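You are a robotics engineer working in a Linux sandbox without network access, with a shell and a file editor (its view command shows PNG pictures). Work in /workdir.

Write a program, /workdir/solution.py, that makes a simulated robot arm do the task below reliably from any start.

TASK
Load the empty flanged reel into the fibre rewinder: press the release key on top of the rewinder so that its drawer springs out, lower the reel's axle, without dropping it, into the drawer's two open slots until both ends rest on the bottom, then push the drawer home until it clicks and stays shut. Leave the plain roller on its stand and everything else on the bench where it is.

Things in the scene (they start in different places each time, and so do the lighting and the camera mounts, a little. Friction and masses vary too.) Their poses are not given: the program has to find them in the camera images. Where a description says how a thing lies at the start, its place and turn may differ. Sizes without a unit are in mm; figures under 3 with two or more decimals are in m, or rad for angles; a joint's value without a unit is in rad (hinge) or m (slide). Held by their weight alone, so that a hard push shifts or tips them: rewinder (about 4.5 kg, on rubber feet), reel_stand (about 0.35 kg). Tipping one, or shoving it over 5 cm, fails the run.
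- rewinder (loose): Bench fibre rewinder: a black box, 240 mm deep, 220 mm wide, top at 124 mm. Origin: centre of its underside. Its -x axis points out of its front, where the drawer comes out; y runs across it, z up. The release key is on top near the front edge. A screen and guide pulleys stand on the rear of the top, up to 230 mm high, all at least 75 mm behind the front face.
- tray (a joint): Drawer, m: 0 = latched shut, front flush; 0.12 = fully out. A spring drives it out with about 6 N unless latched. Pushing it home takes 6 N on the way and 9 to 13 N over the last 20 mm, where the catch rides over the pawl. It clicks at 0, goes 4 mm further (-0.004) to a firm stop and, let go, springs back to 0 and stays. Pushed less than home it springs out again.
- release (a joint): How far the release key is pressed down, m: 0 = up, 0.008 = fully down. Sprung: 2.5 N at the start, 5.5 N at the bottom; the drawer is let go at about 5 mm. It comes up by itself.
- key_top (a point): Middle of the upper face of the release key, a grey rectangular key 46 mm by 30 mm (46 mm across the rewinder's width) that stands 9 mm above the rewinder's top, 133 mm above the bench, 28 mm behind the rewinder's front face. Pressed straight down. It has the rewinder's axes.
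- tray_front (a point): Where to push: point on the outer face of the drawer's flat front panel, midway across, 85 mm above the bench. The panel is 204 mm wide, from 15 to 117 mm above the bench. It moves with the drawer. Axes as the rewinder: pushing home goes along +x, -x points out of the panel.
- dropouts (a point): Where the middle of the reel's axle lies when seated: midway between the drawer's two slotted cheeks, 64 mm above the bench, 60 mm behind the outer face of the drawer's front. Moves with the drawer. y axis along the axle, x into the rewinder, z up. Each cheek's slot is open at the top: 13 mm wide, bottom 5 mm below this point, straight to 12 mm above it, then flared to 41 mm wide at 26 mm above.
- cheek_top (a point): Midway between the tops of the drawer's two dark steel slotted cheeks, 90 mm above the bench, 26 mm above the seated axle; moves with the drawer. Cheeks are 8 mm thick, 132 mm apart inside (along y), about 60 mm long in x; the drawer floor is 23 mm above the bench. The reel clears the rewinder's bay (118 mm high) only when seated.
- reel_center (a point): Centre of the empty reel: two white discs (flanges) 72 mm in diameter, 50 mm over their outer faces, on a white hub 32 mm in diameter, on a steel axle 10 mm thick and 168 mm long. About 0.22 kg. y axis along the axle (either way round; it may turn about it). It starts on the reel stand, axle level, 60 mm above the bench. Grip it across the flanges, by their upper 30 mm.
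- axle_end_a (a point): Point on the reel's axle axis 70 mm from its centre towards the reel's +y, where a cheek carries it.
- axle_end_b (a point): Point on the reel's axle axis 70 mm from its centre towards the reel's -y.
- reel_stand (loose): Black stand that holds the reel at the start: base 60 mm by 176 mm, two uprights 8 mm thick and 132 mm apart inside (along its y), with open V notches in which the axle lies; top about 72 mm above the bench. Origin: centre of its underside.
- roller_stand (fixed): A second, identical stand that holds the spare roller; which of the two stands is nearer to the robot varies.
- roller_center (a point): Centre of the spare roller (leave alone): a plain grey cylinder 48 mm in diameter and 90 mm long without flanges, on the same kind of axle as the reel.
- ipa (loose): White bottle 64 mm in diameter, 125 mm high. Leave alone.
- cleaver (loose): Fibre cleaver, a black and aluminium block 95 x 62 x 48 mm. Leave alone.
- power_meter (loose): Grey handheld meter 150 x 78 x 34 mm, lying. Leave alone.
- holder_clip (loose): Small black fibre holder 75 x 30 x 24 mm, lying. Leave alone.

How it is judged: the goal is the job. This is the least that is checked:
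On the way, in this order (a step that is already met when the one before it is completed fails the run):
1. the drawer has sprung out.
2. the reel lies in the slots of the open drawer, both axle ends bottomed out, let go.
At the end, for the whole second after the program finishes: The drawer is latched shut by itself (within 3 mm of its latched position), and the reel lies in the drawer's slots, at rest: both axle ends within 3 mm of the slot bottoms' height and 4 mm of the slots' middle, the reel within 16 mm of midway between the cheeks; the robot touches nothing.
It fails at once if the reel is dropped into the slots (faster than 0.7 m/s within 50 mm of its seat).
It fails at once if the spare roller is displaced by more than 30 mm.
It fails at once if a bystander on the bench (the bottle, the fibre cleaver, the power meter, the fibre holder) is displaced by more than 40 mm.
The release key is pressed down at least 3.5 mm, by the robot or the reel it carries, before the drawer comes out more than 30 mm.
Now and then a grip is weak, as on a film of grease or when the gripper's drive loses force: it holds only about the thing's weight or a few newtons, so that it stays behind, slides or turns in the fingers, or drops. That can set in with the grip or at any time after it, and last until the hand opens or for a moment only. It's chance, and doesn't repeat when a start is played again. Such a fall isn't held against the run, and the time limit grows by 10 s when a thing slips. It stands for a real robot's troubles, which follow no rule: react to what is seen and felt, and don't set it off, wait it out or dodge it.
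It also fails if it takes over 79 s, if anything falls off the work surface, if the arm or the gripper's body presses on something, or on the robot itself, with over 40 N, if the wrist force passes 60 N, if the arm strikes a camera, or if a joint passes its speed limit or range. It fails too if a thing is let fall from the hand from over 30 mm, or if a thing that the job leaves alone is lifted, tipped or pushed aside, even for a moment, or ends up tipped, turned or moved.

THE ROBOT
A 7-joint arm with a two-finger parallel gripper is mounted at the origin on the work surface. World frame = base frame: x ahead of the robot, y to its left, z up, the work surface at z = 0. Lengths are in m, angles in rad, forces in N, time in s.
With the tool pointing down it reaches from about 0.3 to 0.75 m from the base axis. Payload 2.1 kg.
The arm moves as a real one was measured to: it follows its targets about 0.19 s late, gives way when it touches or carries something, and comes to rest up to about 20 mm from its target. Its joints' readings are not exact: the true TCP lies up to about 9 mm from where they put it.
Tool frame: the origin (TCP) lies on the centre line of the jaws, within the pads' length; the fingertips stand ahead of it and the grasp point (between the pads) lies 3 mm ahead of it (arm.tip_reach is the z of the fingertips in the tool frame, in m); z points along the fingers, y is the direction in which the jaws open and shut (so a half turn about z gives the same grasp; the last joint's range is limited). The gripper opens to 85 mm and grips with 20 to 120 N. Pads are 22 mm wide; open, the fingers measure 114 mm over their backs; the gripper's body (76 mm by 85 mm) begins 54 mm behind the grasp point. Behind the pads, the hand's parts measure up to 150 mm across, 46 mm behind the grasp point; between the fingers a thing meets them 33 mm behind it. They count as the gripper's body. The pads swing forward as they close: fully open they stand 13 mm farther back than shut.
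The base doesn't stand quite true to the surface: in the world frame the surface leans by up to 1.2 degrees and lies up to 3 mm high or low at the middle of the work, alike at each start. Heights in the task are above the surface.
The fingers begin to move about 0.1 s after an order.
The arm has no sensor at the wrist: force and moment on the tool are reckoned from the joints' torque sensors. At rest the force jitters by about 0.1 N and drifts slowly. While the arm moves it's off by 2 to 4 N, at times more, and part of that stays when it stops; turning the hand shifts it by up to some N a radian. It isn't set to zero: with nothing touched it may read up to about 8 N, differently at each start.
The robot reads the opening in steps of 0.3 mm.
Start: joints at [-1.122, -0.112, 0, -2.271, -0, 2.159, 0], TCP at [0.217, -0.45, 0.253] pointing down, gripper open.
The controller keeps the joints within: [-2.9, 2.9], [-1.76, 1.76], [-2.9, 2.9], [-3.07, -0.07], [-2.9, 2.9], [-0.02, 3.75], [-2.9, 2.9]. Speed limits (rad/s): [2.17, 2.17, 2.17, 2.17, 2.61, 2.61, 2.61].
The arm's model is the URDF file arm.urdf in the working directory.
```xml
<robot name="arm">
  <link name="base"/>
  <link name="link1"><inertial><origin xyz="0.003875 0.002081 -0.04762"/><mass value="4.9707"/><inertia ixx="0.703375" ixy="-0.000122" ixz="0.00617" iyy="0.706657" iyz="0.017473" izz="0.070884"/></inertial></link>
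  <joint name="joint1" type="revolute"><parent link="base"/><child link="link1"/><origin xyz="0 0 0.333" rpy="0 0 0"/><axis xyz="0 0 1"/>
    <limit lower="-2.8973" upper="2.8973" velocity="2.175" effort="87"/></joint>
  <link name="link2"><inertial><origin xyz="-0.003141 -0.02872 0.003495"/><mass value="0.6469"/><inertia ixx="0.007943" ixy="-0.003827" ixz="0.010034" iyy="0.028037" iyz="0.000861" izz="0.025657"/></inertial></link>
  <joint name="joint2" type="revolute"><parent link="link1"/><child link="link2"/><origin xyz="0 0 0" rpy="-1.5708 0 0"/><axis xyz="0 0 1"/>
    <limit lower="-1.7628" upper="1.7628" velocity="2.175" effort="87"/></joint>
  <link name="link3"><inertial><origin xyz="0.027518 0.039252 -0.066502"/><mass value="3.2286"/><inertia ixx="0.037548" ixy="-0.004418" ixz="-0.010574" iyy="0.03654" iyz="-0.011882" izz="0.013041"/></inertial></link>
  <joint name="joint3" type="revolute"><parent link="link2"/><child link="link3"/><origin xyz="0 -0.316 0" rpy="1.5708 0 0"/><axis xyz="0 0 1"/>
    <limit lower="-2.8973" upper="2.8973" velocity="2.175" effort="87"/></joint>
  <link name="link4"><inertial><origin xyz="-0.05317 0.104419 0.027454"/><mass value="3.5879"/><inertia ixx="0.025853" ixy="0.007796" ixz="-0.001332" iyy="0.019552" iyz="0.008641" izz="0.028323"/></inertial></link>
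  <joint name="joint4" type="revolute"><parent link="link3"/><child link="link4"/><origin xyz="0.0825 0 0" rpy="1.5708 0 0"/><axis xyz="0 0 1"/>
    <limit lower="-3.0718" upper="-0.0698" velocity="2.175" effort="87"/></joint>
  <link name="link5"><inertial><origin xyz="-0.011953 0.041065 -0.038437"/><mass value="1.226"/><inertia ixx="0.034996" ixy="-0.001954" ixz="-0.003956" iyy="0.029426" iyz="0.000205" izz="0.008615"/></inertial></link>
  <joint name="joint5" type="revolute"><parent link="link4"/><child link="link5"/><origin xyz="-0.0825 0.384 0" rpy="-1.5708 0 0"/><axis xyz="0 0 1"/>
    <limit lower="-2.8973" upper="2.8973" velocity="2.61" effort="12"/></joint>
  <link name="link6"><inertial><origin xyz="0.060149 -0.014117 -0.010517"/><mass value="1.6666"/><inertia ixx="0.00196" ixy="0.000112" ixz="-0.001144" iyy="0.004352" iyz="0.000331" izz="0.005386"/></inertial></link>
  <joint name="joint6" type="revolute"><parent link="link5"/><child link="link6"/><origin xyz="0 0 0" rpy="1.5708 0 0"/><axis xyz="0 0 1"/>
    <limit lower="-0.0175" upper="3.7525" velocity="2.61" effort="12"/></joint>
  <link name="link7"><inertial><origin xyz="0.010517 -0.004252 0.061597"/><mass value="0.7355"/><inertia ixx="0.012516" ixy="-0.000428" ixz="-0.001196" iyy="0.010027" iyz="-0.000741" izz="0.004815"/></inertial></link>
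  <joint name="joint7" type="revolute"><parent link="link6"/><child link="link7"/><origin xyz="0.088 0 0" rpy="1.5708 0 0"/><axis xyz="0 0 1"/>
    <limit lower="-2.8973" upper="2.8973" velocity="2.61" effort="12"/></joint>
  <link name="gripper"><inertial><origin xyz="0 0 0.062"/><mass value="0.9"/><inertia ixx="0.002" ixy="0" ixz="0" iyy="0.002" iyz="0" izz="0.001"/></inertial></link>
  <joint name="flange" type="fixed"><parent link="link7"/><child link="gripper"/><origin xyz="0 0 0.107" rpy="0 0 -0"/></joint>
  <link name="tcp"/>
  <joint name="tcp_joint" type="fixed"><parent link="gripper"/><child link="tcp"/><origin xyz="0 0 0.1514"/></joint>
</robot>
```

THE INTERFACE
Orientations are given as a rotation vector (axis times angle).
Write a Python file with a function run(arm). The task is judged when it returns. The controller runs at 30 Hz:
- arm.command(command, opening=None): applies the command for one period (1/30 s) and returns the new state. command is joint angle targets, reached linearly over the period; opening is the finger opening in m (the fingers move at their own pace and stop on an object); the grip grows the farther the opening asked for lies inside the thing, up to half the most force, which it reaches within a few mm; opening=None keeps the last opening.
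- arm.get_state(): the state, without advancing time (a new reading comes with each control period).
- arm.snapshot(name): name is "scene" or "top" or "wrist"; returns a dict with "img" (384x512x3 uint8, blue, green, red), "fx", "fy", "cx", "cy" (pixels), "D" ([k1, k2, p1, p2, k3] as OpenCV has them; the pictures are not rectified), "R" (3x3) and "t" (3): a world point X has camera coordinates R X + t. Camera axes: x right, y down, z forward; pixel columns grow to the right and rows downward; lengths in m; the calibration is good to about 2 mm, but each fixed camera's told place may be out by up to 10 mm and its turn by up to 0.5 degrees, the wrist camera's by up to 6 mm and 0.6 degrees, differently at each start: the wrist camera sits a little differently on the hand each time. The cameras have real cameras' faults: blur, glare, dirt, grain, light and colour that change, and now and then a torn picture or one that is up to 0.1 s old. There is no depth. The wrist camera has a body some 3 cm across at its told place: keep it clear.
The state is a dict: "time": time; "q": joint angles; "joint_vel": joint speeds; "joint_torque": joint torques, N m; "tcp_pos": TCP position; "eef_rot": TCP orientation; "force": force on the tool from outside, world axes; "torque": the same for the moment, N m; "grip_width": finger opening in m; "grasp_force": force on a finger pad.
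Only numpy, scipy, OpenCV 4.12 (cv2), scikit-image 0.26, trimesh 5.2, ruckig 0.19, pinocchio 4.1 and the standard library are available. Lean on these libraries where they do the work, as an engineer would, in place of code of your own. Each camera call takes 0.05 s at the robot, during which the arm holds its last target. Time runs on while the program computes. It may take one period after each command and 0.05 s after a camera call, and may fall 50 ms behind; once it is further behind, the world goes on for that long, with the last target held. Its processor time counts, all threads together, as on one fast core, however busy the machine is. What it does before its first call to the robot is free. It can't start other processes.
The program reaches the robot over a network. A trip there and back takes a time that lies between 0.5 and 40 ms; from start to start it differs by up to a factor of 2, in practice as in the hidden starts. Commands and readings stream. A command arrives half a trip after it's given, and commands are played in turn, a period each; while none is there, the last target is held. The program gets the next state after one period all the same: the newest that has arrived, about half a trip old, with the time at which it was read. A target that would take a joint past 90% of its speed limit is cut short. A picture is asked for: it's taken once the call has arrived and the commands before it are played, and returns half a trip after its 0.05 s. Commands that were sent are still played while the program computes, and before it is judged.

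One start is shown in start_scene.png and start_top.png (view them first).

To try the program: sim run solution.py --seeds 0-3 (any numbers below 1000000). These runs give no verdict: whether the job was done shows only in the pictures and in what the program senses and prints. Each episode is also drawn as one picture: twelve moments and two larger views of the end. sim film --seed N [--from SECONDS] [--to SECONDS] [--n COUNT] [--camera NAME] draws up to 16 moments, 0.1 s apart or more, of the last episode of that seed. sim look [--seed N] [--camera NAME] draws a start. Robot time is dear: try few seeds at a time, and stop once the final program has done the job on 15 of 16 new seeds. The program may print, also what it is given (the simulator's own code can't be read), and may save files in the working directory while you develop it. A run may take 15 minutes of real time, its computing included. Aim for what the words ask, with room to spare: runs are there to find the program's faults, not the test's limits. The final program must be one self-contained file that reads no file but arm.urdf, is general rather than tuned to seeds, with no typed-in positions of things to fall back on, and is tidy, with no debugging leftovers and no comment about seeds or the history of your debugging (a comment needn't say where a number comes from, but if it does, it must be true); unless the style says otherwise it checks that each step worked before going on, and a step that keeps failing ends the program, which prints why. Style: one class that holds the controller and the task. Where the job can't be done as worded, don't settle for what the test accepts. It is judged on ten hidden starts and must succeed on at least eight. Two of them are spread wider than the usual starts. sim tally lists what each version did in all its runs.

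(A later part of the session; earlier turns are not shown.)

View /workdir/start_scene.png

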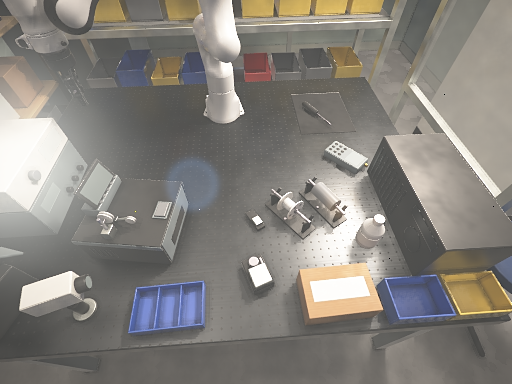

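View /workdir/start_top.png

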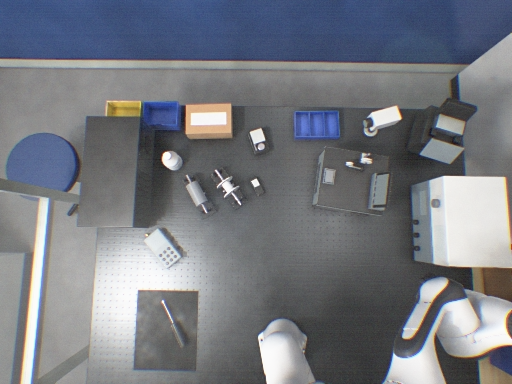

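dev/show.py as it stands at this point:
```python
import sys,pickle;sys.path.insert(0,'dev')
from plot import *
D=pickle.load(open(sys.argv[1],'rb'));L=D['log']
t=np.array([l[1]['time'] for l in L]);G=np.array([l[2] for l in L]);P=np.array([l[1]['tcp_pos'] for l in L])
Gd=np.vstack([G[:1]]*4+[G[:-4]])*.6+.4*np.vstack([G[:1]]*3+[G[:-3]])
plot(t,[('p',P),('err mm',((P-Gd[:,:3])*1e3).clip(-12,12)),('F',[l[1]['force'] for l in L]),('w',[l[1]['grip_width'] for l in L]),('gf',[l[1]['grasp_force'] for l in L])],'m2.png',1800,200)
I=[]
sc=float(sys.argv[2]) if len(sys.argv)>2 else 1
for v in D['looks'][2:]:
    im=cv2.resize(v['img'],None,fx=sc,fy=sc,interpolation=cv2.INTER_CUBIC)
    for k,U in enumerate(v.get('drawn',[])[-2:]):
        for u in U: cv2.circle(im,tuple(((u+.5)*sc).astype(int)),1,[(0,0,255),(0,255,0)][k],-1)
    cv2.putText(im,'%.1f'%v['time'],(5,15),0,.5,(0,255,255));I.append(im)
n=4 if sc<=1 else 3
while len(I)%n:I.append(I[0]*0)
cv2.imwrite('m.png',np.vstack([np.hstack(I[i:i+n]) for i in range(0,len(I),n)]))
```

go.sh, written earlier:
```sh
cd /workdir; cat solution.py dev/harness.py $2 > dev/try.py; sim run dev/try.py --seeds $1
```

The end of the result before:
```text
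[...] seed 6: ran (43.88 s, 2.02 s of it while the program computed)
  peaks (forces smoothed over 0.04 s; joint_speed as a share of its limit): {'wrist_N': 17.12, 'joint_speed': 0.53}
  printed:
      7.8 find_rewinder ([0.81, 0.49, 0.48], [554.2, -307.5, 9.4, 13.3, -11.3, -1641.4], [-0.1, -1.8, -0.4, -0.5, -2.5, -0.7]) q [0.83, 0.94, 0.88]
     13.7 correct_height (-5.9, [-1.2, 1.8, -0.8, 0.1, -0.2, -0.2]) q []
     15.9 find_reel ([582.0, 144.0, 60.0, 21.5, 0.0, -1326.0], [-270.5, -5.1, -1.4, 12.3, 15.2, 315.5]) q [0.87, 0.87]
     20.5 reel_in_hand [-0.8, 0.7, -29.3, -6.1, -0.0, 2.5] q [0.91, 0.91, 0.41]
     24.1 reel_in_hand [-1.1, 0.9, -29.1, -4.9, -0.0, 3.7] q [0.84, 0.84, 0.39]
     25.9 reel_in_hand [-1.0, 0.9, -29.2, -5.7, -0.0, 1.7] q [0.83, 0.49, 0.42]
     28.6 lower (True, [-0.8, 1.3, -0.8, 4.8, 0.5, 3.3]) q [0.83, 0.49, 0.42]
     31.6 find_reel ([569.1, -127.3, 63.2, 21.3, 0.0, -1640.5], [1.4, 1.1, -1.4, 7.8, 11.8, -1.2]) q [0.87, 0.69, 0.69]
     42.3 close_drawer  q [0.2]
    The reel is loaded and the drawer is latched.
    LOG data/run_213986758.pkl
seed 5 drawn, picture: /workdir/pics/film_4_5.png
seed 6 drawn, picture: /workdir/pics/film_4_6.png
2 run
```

```bash
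cd /workdir; sed -i 's/\[-2:\]/[:2]/' dev/show.py; python3 dev/show.py data/run_213985868.pkl; cp m.png m3.png; python3 dev/show.py data/run_213986758.pkl; python3 -c "
import cv2,numpy as np
cv2.imwrite('m.png',np.vstack([cv2.imread('m3.png'),cv2.imread('m.png')]))"; sim tally
```

View /workdir/m.png

View /workdir/m2.png

```text
version 1, dev/survey.py: 1 runs, on seeds 4; peak wrist force 1 N, highest fall 0 mm, largest shift of a thing to be left alone 0 mm
version 2, dev/try.py: 1 runs, on seeds 4; peak wrist force 21 N, highest fall 0 mm, largest shift of a thing to be left alone 0 mm
version 3, dev/try.py: 2 runs, on seeds 5-6; peak wrist force 17 N, highest fall 0 mm, largest shift of a thing to be left alone 0 mm
The program as it stands hasn't run.
```

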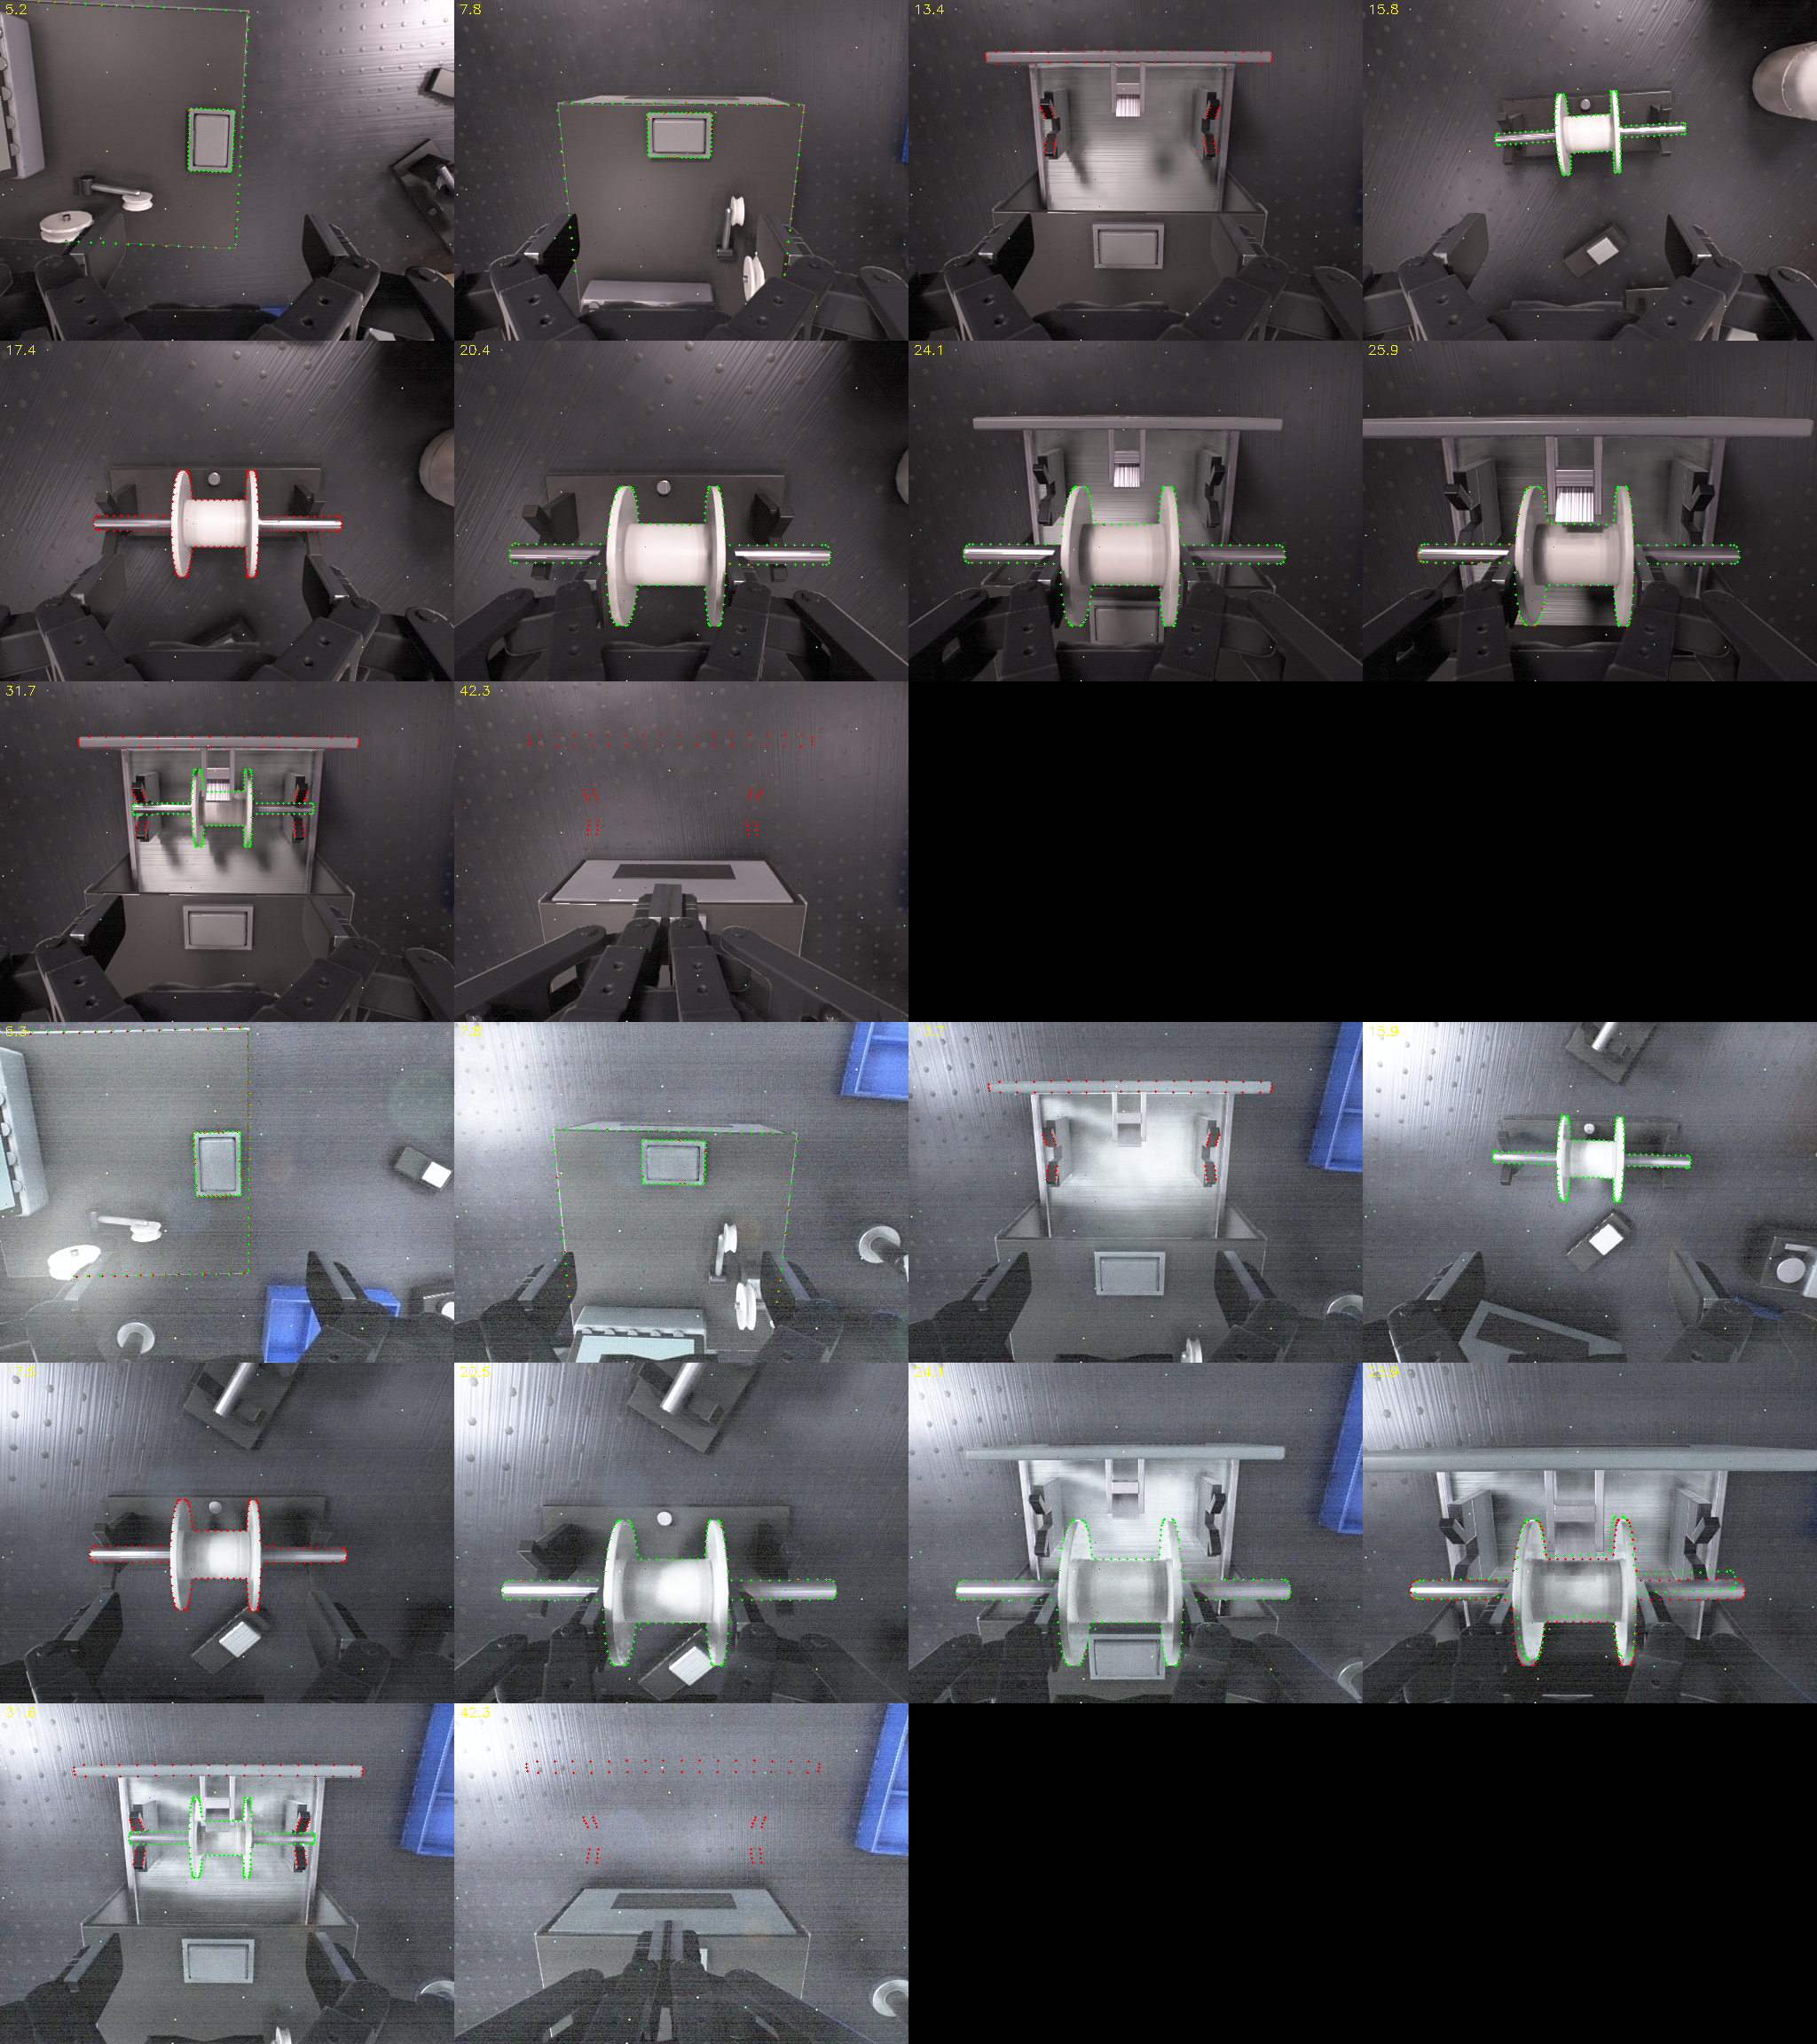

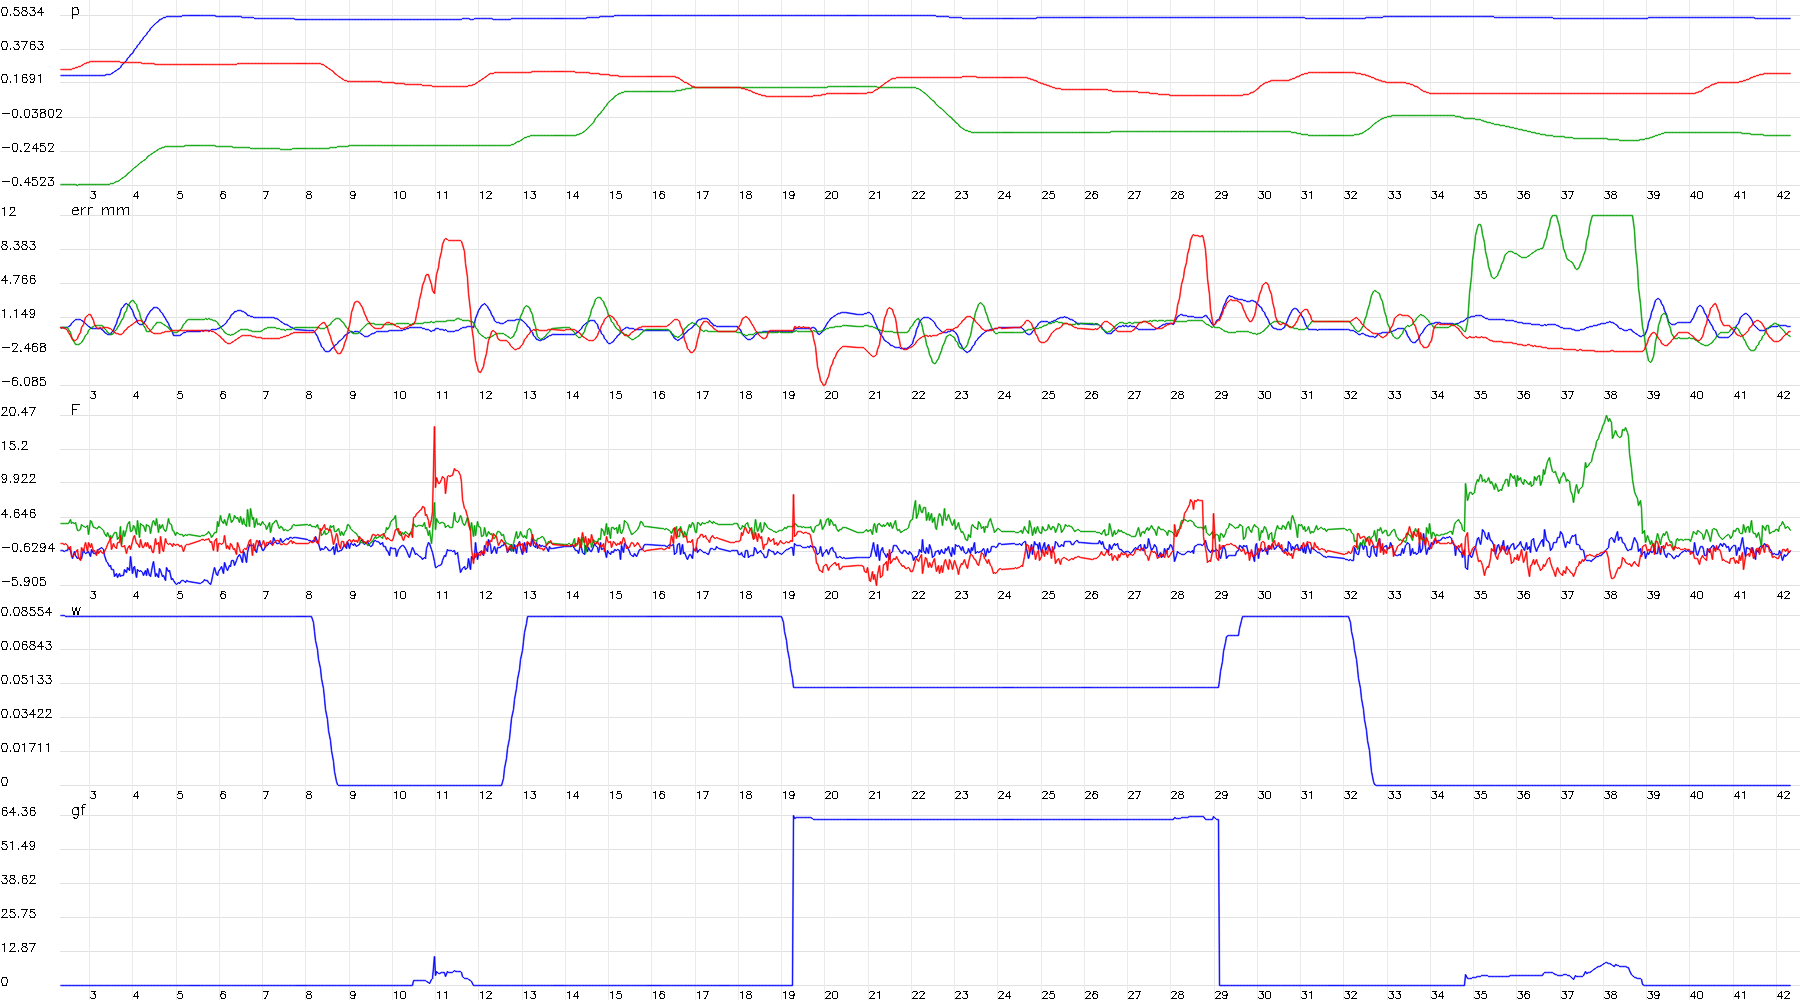

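```bash
cd /workdir; cat > dev/inj.tpl <<'E'
_cmd=_Spy.command; _st={'n':0,'left':0}
def _c(s,c,o=None):
    me=_me[0]
    if me.holding() and _st['n']==0:
        x,y,z=apply(inv(me.seat),me.hand()[:3,3]); z-=.029
        if COND: _st['n']=1; _st['left']=TICKS; print('INJECT at %.1f'%me.state['time'],np.round([x,y,z],3))
    if _st['left']>0: _st['left']-=1; o=WIDTH
    return _cmd(s,c,o)
_Spy.command=_c
E
mk(){ sed "s/COND/$2/;s/TICKS/$3/;s/WIDTH/$4/" dev/inj.tpl > dev/inj_$1.py; }
mk lift "z>0.07" 10 0.056; mk mid "z>0.1 and x>-0.17" 10 0.056; mk panel "z>0.1 and x>-0.07" 10 0.056; mk hover "z<0.1 and x>0" 10 0.056
bash dev/go.sh 10 dev/inj_lift.py; bash dev/go.sh 12 dev/inj_mid.py;  bash dev/go.sh 14 dev/inj_panel.py; bash dev/go.sh 11 dev/inj_hover.py
```

```text
seed 10: ran (72.65 s, 9.33 s of it while the program computed)
  peaks (forces smoothed over 0.04 s; joint_speed as a share of its limit): {'wrist_N': 18.28, 'joint_speed': 0.62}
  printed:
      8.0 find_rewinder ([0.86, 0.51, 0.47], [605.6, -303.9, 2.2, 16.6, -4.1, -1775.3], [6.1, -4.2, -1.4, 2.0, -2.3, -1.2]) q [0.91, 0.94, 0.93]
     13.8 correct_height (1.9, [-1.2, 1.8, -0.2, 0.1, -0.3, 0.6]) q []
     16.4 find_reel ([622.3, 261.7, 63.1, 2.0, 0.0, -487.7], [-375.9, -99.1, -0.8, 1.6, 17.2, 1287.1]) q [0.81, 0.81]
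     21.0 reel_in_hand [-0.8, 1.7, -29.9, -2.8, 0.0, -2.7] q [0.81, 0.82, 0.34]
    INJECT at 21.9 [-0.376 -0.098  0.076]
    The reel was lost or held up on its way into the slots.
     26.5 find_reel ([576.0, -30.7, 65.7, -34.8, 0.0, -157.1], [-80.1, -85.4, 0.2, -29.4, 16.5, 1619.0]) q [0.87, 0.19, 0.26, 0.38, 0.5, 0.27, 0.29, 0.26, 0.34, 0.35, 0.37, 0.28, 0.26]
    The reel is not where it was seen.
     44.2 find_reel ([621.2, 264.1, 62.6, 5.0, 0.0, -467.8], [-378.0, -101.2, -1.3, 5.1, 17.3, 1308.2]) q [0.2, 0.33, 0.34, 0.32, 0.28, 0.35, 0.26, 0.3, 0.28, 0.26, 0.34, 0.21, 0.76, 0.76]
     48.9 reel_in_hand [-1.1, 1.7, -29.4, -4.2, 0.0, -3.1] q [0.82, 0.83, 0.26]
     52.8 reel_in_hand [-0.7, 1.6, -29.5, -5.2, 0.0, -3.0] q [0.79, 0.79, 0.34]
     54.6 reel_in_hand [-1.0, 1.8, -29.1, -2.2, 0.0, -1.5] q [0.84, 0.84, 0.36]
     57.3 lower (True, [-0.3, 0.3, -1.5, -2.1, 1.1, -1.8]) q [0.84, 0.84, 0.36]
     60.4 find_reel ([643.5, -126.6, 66.0, 18.3, 0.0, -1780.2], [0.0, 0.3, -1.3, 1.5, 4.9, -5.8]) q [0.93, 0.72, 0.54]
     71.0 close_drawer  q [0.17]
    The reel is loaded and the drawer is latched.
    LOG data/run_214107311.pkl
seed 10 drawn, picture: /workdir/pics/film_5_10.png
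1 run
seed 12: ran (65.94 s, 7.36 s of it while the program computed)
  peaks (forces smoothed over 0.04 s; joint_speed as a share of its limit): {'wrist_N': 21.18, 'joint_speed': 0.79}
  printed:
      8.0 find_rewinder ([0.73, 0.5, 0.49], [542.7, -263.1, 6.3, 8.3, -6.5, -1763.4], [2.4, 0.3, 0.1, -0.3, -0.6, -0.4]) q [0.93, 0.95, 0.94]
     14.1 correct_height (-3.6, [-0.9, 1.7, 0.9, 0.0, -0.1, 3.0]) q []
     16.8 find_reel ([606.3, 353.5, 63.3, 8.7, 0.0, -537.1], [-436.2, -55.5, 0.2, 12.1, 10.1, 1223.3]) q [0.88, 0.88]
     21.4 reel_in_hand [-0.9, 1.4, -29.3, -3.3, 0.0, -2.1] q [0.86, 0.86, 0.34]
    INJECT at 24.2 [-0.163 -0.022  0.112]
    The reel was lost or held up on its way into the slots.
     38.2 find_reel ([549.0, 47.8, 37.4, 12.9, 0.0, -2294.2], [-125.0, -54.7, -27.8, 2.3, 1.4, -531.0]) q [0.82, 0.28, 0.28, 0.33, 0.23, 0.43, 0.3, 0.32, 0.3, 0.26, 0.42, 0.4, 0.2, 0.91, 0.91]
     43.0 reel_in_hand [0.7, 1.6, -29.9, -1.4, 0.0, -4.0] q [0.84, 0.86, 0.27]
     46.0 reel_in_hand [0.5, 1.6, -30.0, -4.0, 0.0, -2.2] q [0.77, 0.77, 0.32]
     47.8 reel_in_hand [0.5, 1.6, -30.1, -2.8, 0.0, -2.2] q [0.71, 0.71, 0.35]
     50.6 lower (True, [-0.8, 1.2, -1.2, 4.1, 1.2, 0.4]) q [0.71, 0.71, 0.35]
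     53.6 find_reel ([580.2, -85.5, 65.2, 22.3, 0.0, -1759.9], [0.0, 1.6, -1.3, 13.9, 6.5, 1.5]) q [0.82, 0.71, 0.71]
     64.3 close_drawer  q [0.07]
    The reel is loaded and the drawer is latched.
    LOG data/run_214195218.pkl
seed 12 drawn, picture: /workdir/pics/film_6_12.png
1 run
seed 14: ran (54.68 s, 2.38 s of it while the program computed)
  peaks (forces smoothed over 0.04 s; joint_speed as a share of its limit): {'wrist_N': 23.48, 'joint_speed': 0.53}
  printed:
      8.0 find_rewinder ([0.74, 0.5, 0.47], [544.7, -285.8, 2.7, 4.8, -4.3, -1347.0], [1.0, -3.2, -1.0, 1.7, -2.1, -0.4]) q [0.87, 0.95, 0.9]
     13.8 correct_height (-0.8, [-0.7, 2.9, -0.6, -0.0, -0.2, -6.6]) q []
     16.4 find_reel ([523.7, 292.6, 61.6, 13.1, 0.0, -819.5], [-388.4, 102.7, -1.8, 11.3, 6.3, 534.1]) q [0.81, 0.81]
     21.1 reel_in_hand [0.0, 1.9, -28.4, -1.4, -0.0, 3.6] q [0.74, 0.4, 0.3]
    INJECT at 24.1 [-0.069  0.018  0.111]
    The reel was lost or held up on its way into the slots.
     26.9 find_reel ([519.6, -124.5, 59.4, 61.2, 0.0, -1114.0], [18.0, 8.9, -5.5, 57.6, 5.7, 240.2]) q [0.9, 0.53, 0.51]
     31.7 reel_in_hand [-0.2, 1.9, -28.0, -0.1, 0.0, -3.6] q [0.77, 0.52, 0.37]
     35.1 reel_in_hand [-0.3, 1.5, -28.4, -11.6, 0.0, -1.6] q [0.82, 0.82, 0.33]
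     36.9 reel_in_hand [0.0, 1.6, -33.5, -9.3, 0.0, -0.2] q [0.8, 0.79, 0.44]
     39.5 lower (True, [-0.2, 1.1, 4.3, 3.5, -1.2, 0.0]) q [0.8, 0.79, 0.44]
     42.5 find_reel ([507.9, -109.6, 63.8, 13.3, 0.0, -1352.5], [0.8, 0.7, -1.0, 8.6, 4.7, 2.6]) q [0.82, 0.69, 0.7]
     53.0 close_drawer  q [0.14]
    The reel is loaded and the drawer is latched.
    LOG data/run_214267912.pkl
seed 14 drawn, picture: /workdir/pics/film_7_14.png
1 run
seed 11: ran (40.89 s, 2.15 s of it while the program computed)
  peaks (forces smoothed over 0.04 s; joint_speed as a share of its limit): {'wrist_N': 15.73, 'joint_speed': 0.53}
  printed:
      7.8 find_rewinder ([0.62, 0.46, 0.46], [485.5, -223.1, -0.8, 24.2, -0.7, -1851.7], [0.5, -5.3, -1.7, 2.1, -8.7, -2.8]) q [0.94, 0.94, 0.93]
     13.5 correct_height (2.0, [-1.5, 0.7, 0.3, 0.1, -0.0, 3.9]) q []
     15.5 find_reel ([532.3, 136.1, 60.9, 25.5, 0.0, -1081.6], [-176.7, -53.2, -3.1, 8.6, 17.5, 766.0]) q [0.85, 0.85]
     20.3 reel_in_hand [-0.3, 0.4, -29.6, -2.1, 0.0, -0.3] q [0.91, 0.91, 0.35]
     23.3 reel_in_hand [-0.2, 0.7, -29.7, -1.1, -0.0, 0.5] q [0.84, 0.83, 0.32]
    INJECT at 24.0 [ 0.009 -0.002  0.098]
    The reel was lost or held up on its way into the slots.
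     27.6 find_reel ([534.3, -46.2, 63.7, 27.9, 0.0, -1849.4], [-1.8, -1.5, -1.6, 3.3, 0.8, -0.9]) q [0.89, 0.72, 0.72]
     39.4 close_drawer  q [0.15]
    The reel is loaded and the drawer is latched.
    LOG data/run_214321741.pkl
seed 11 drawn, picture: /workdir/pics/film_8_11.png
1 run
```

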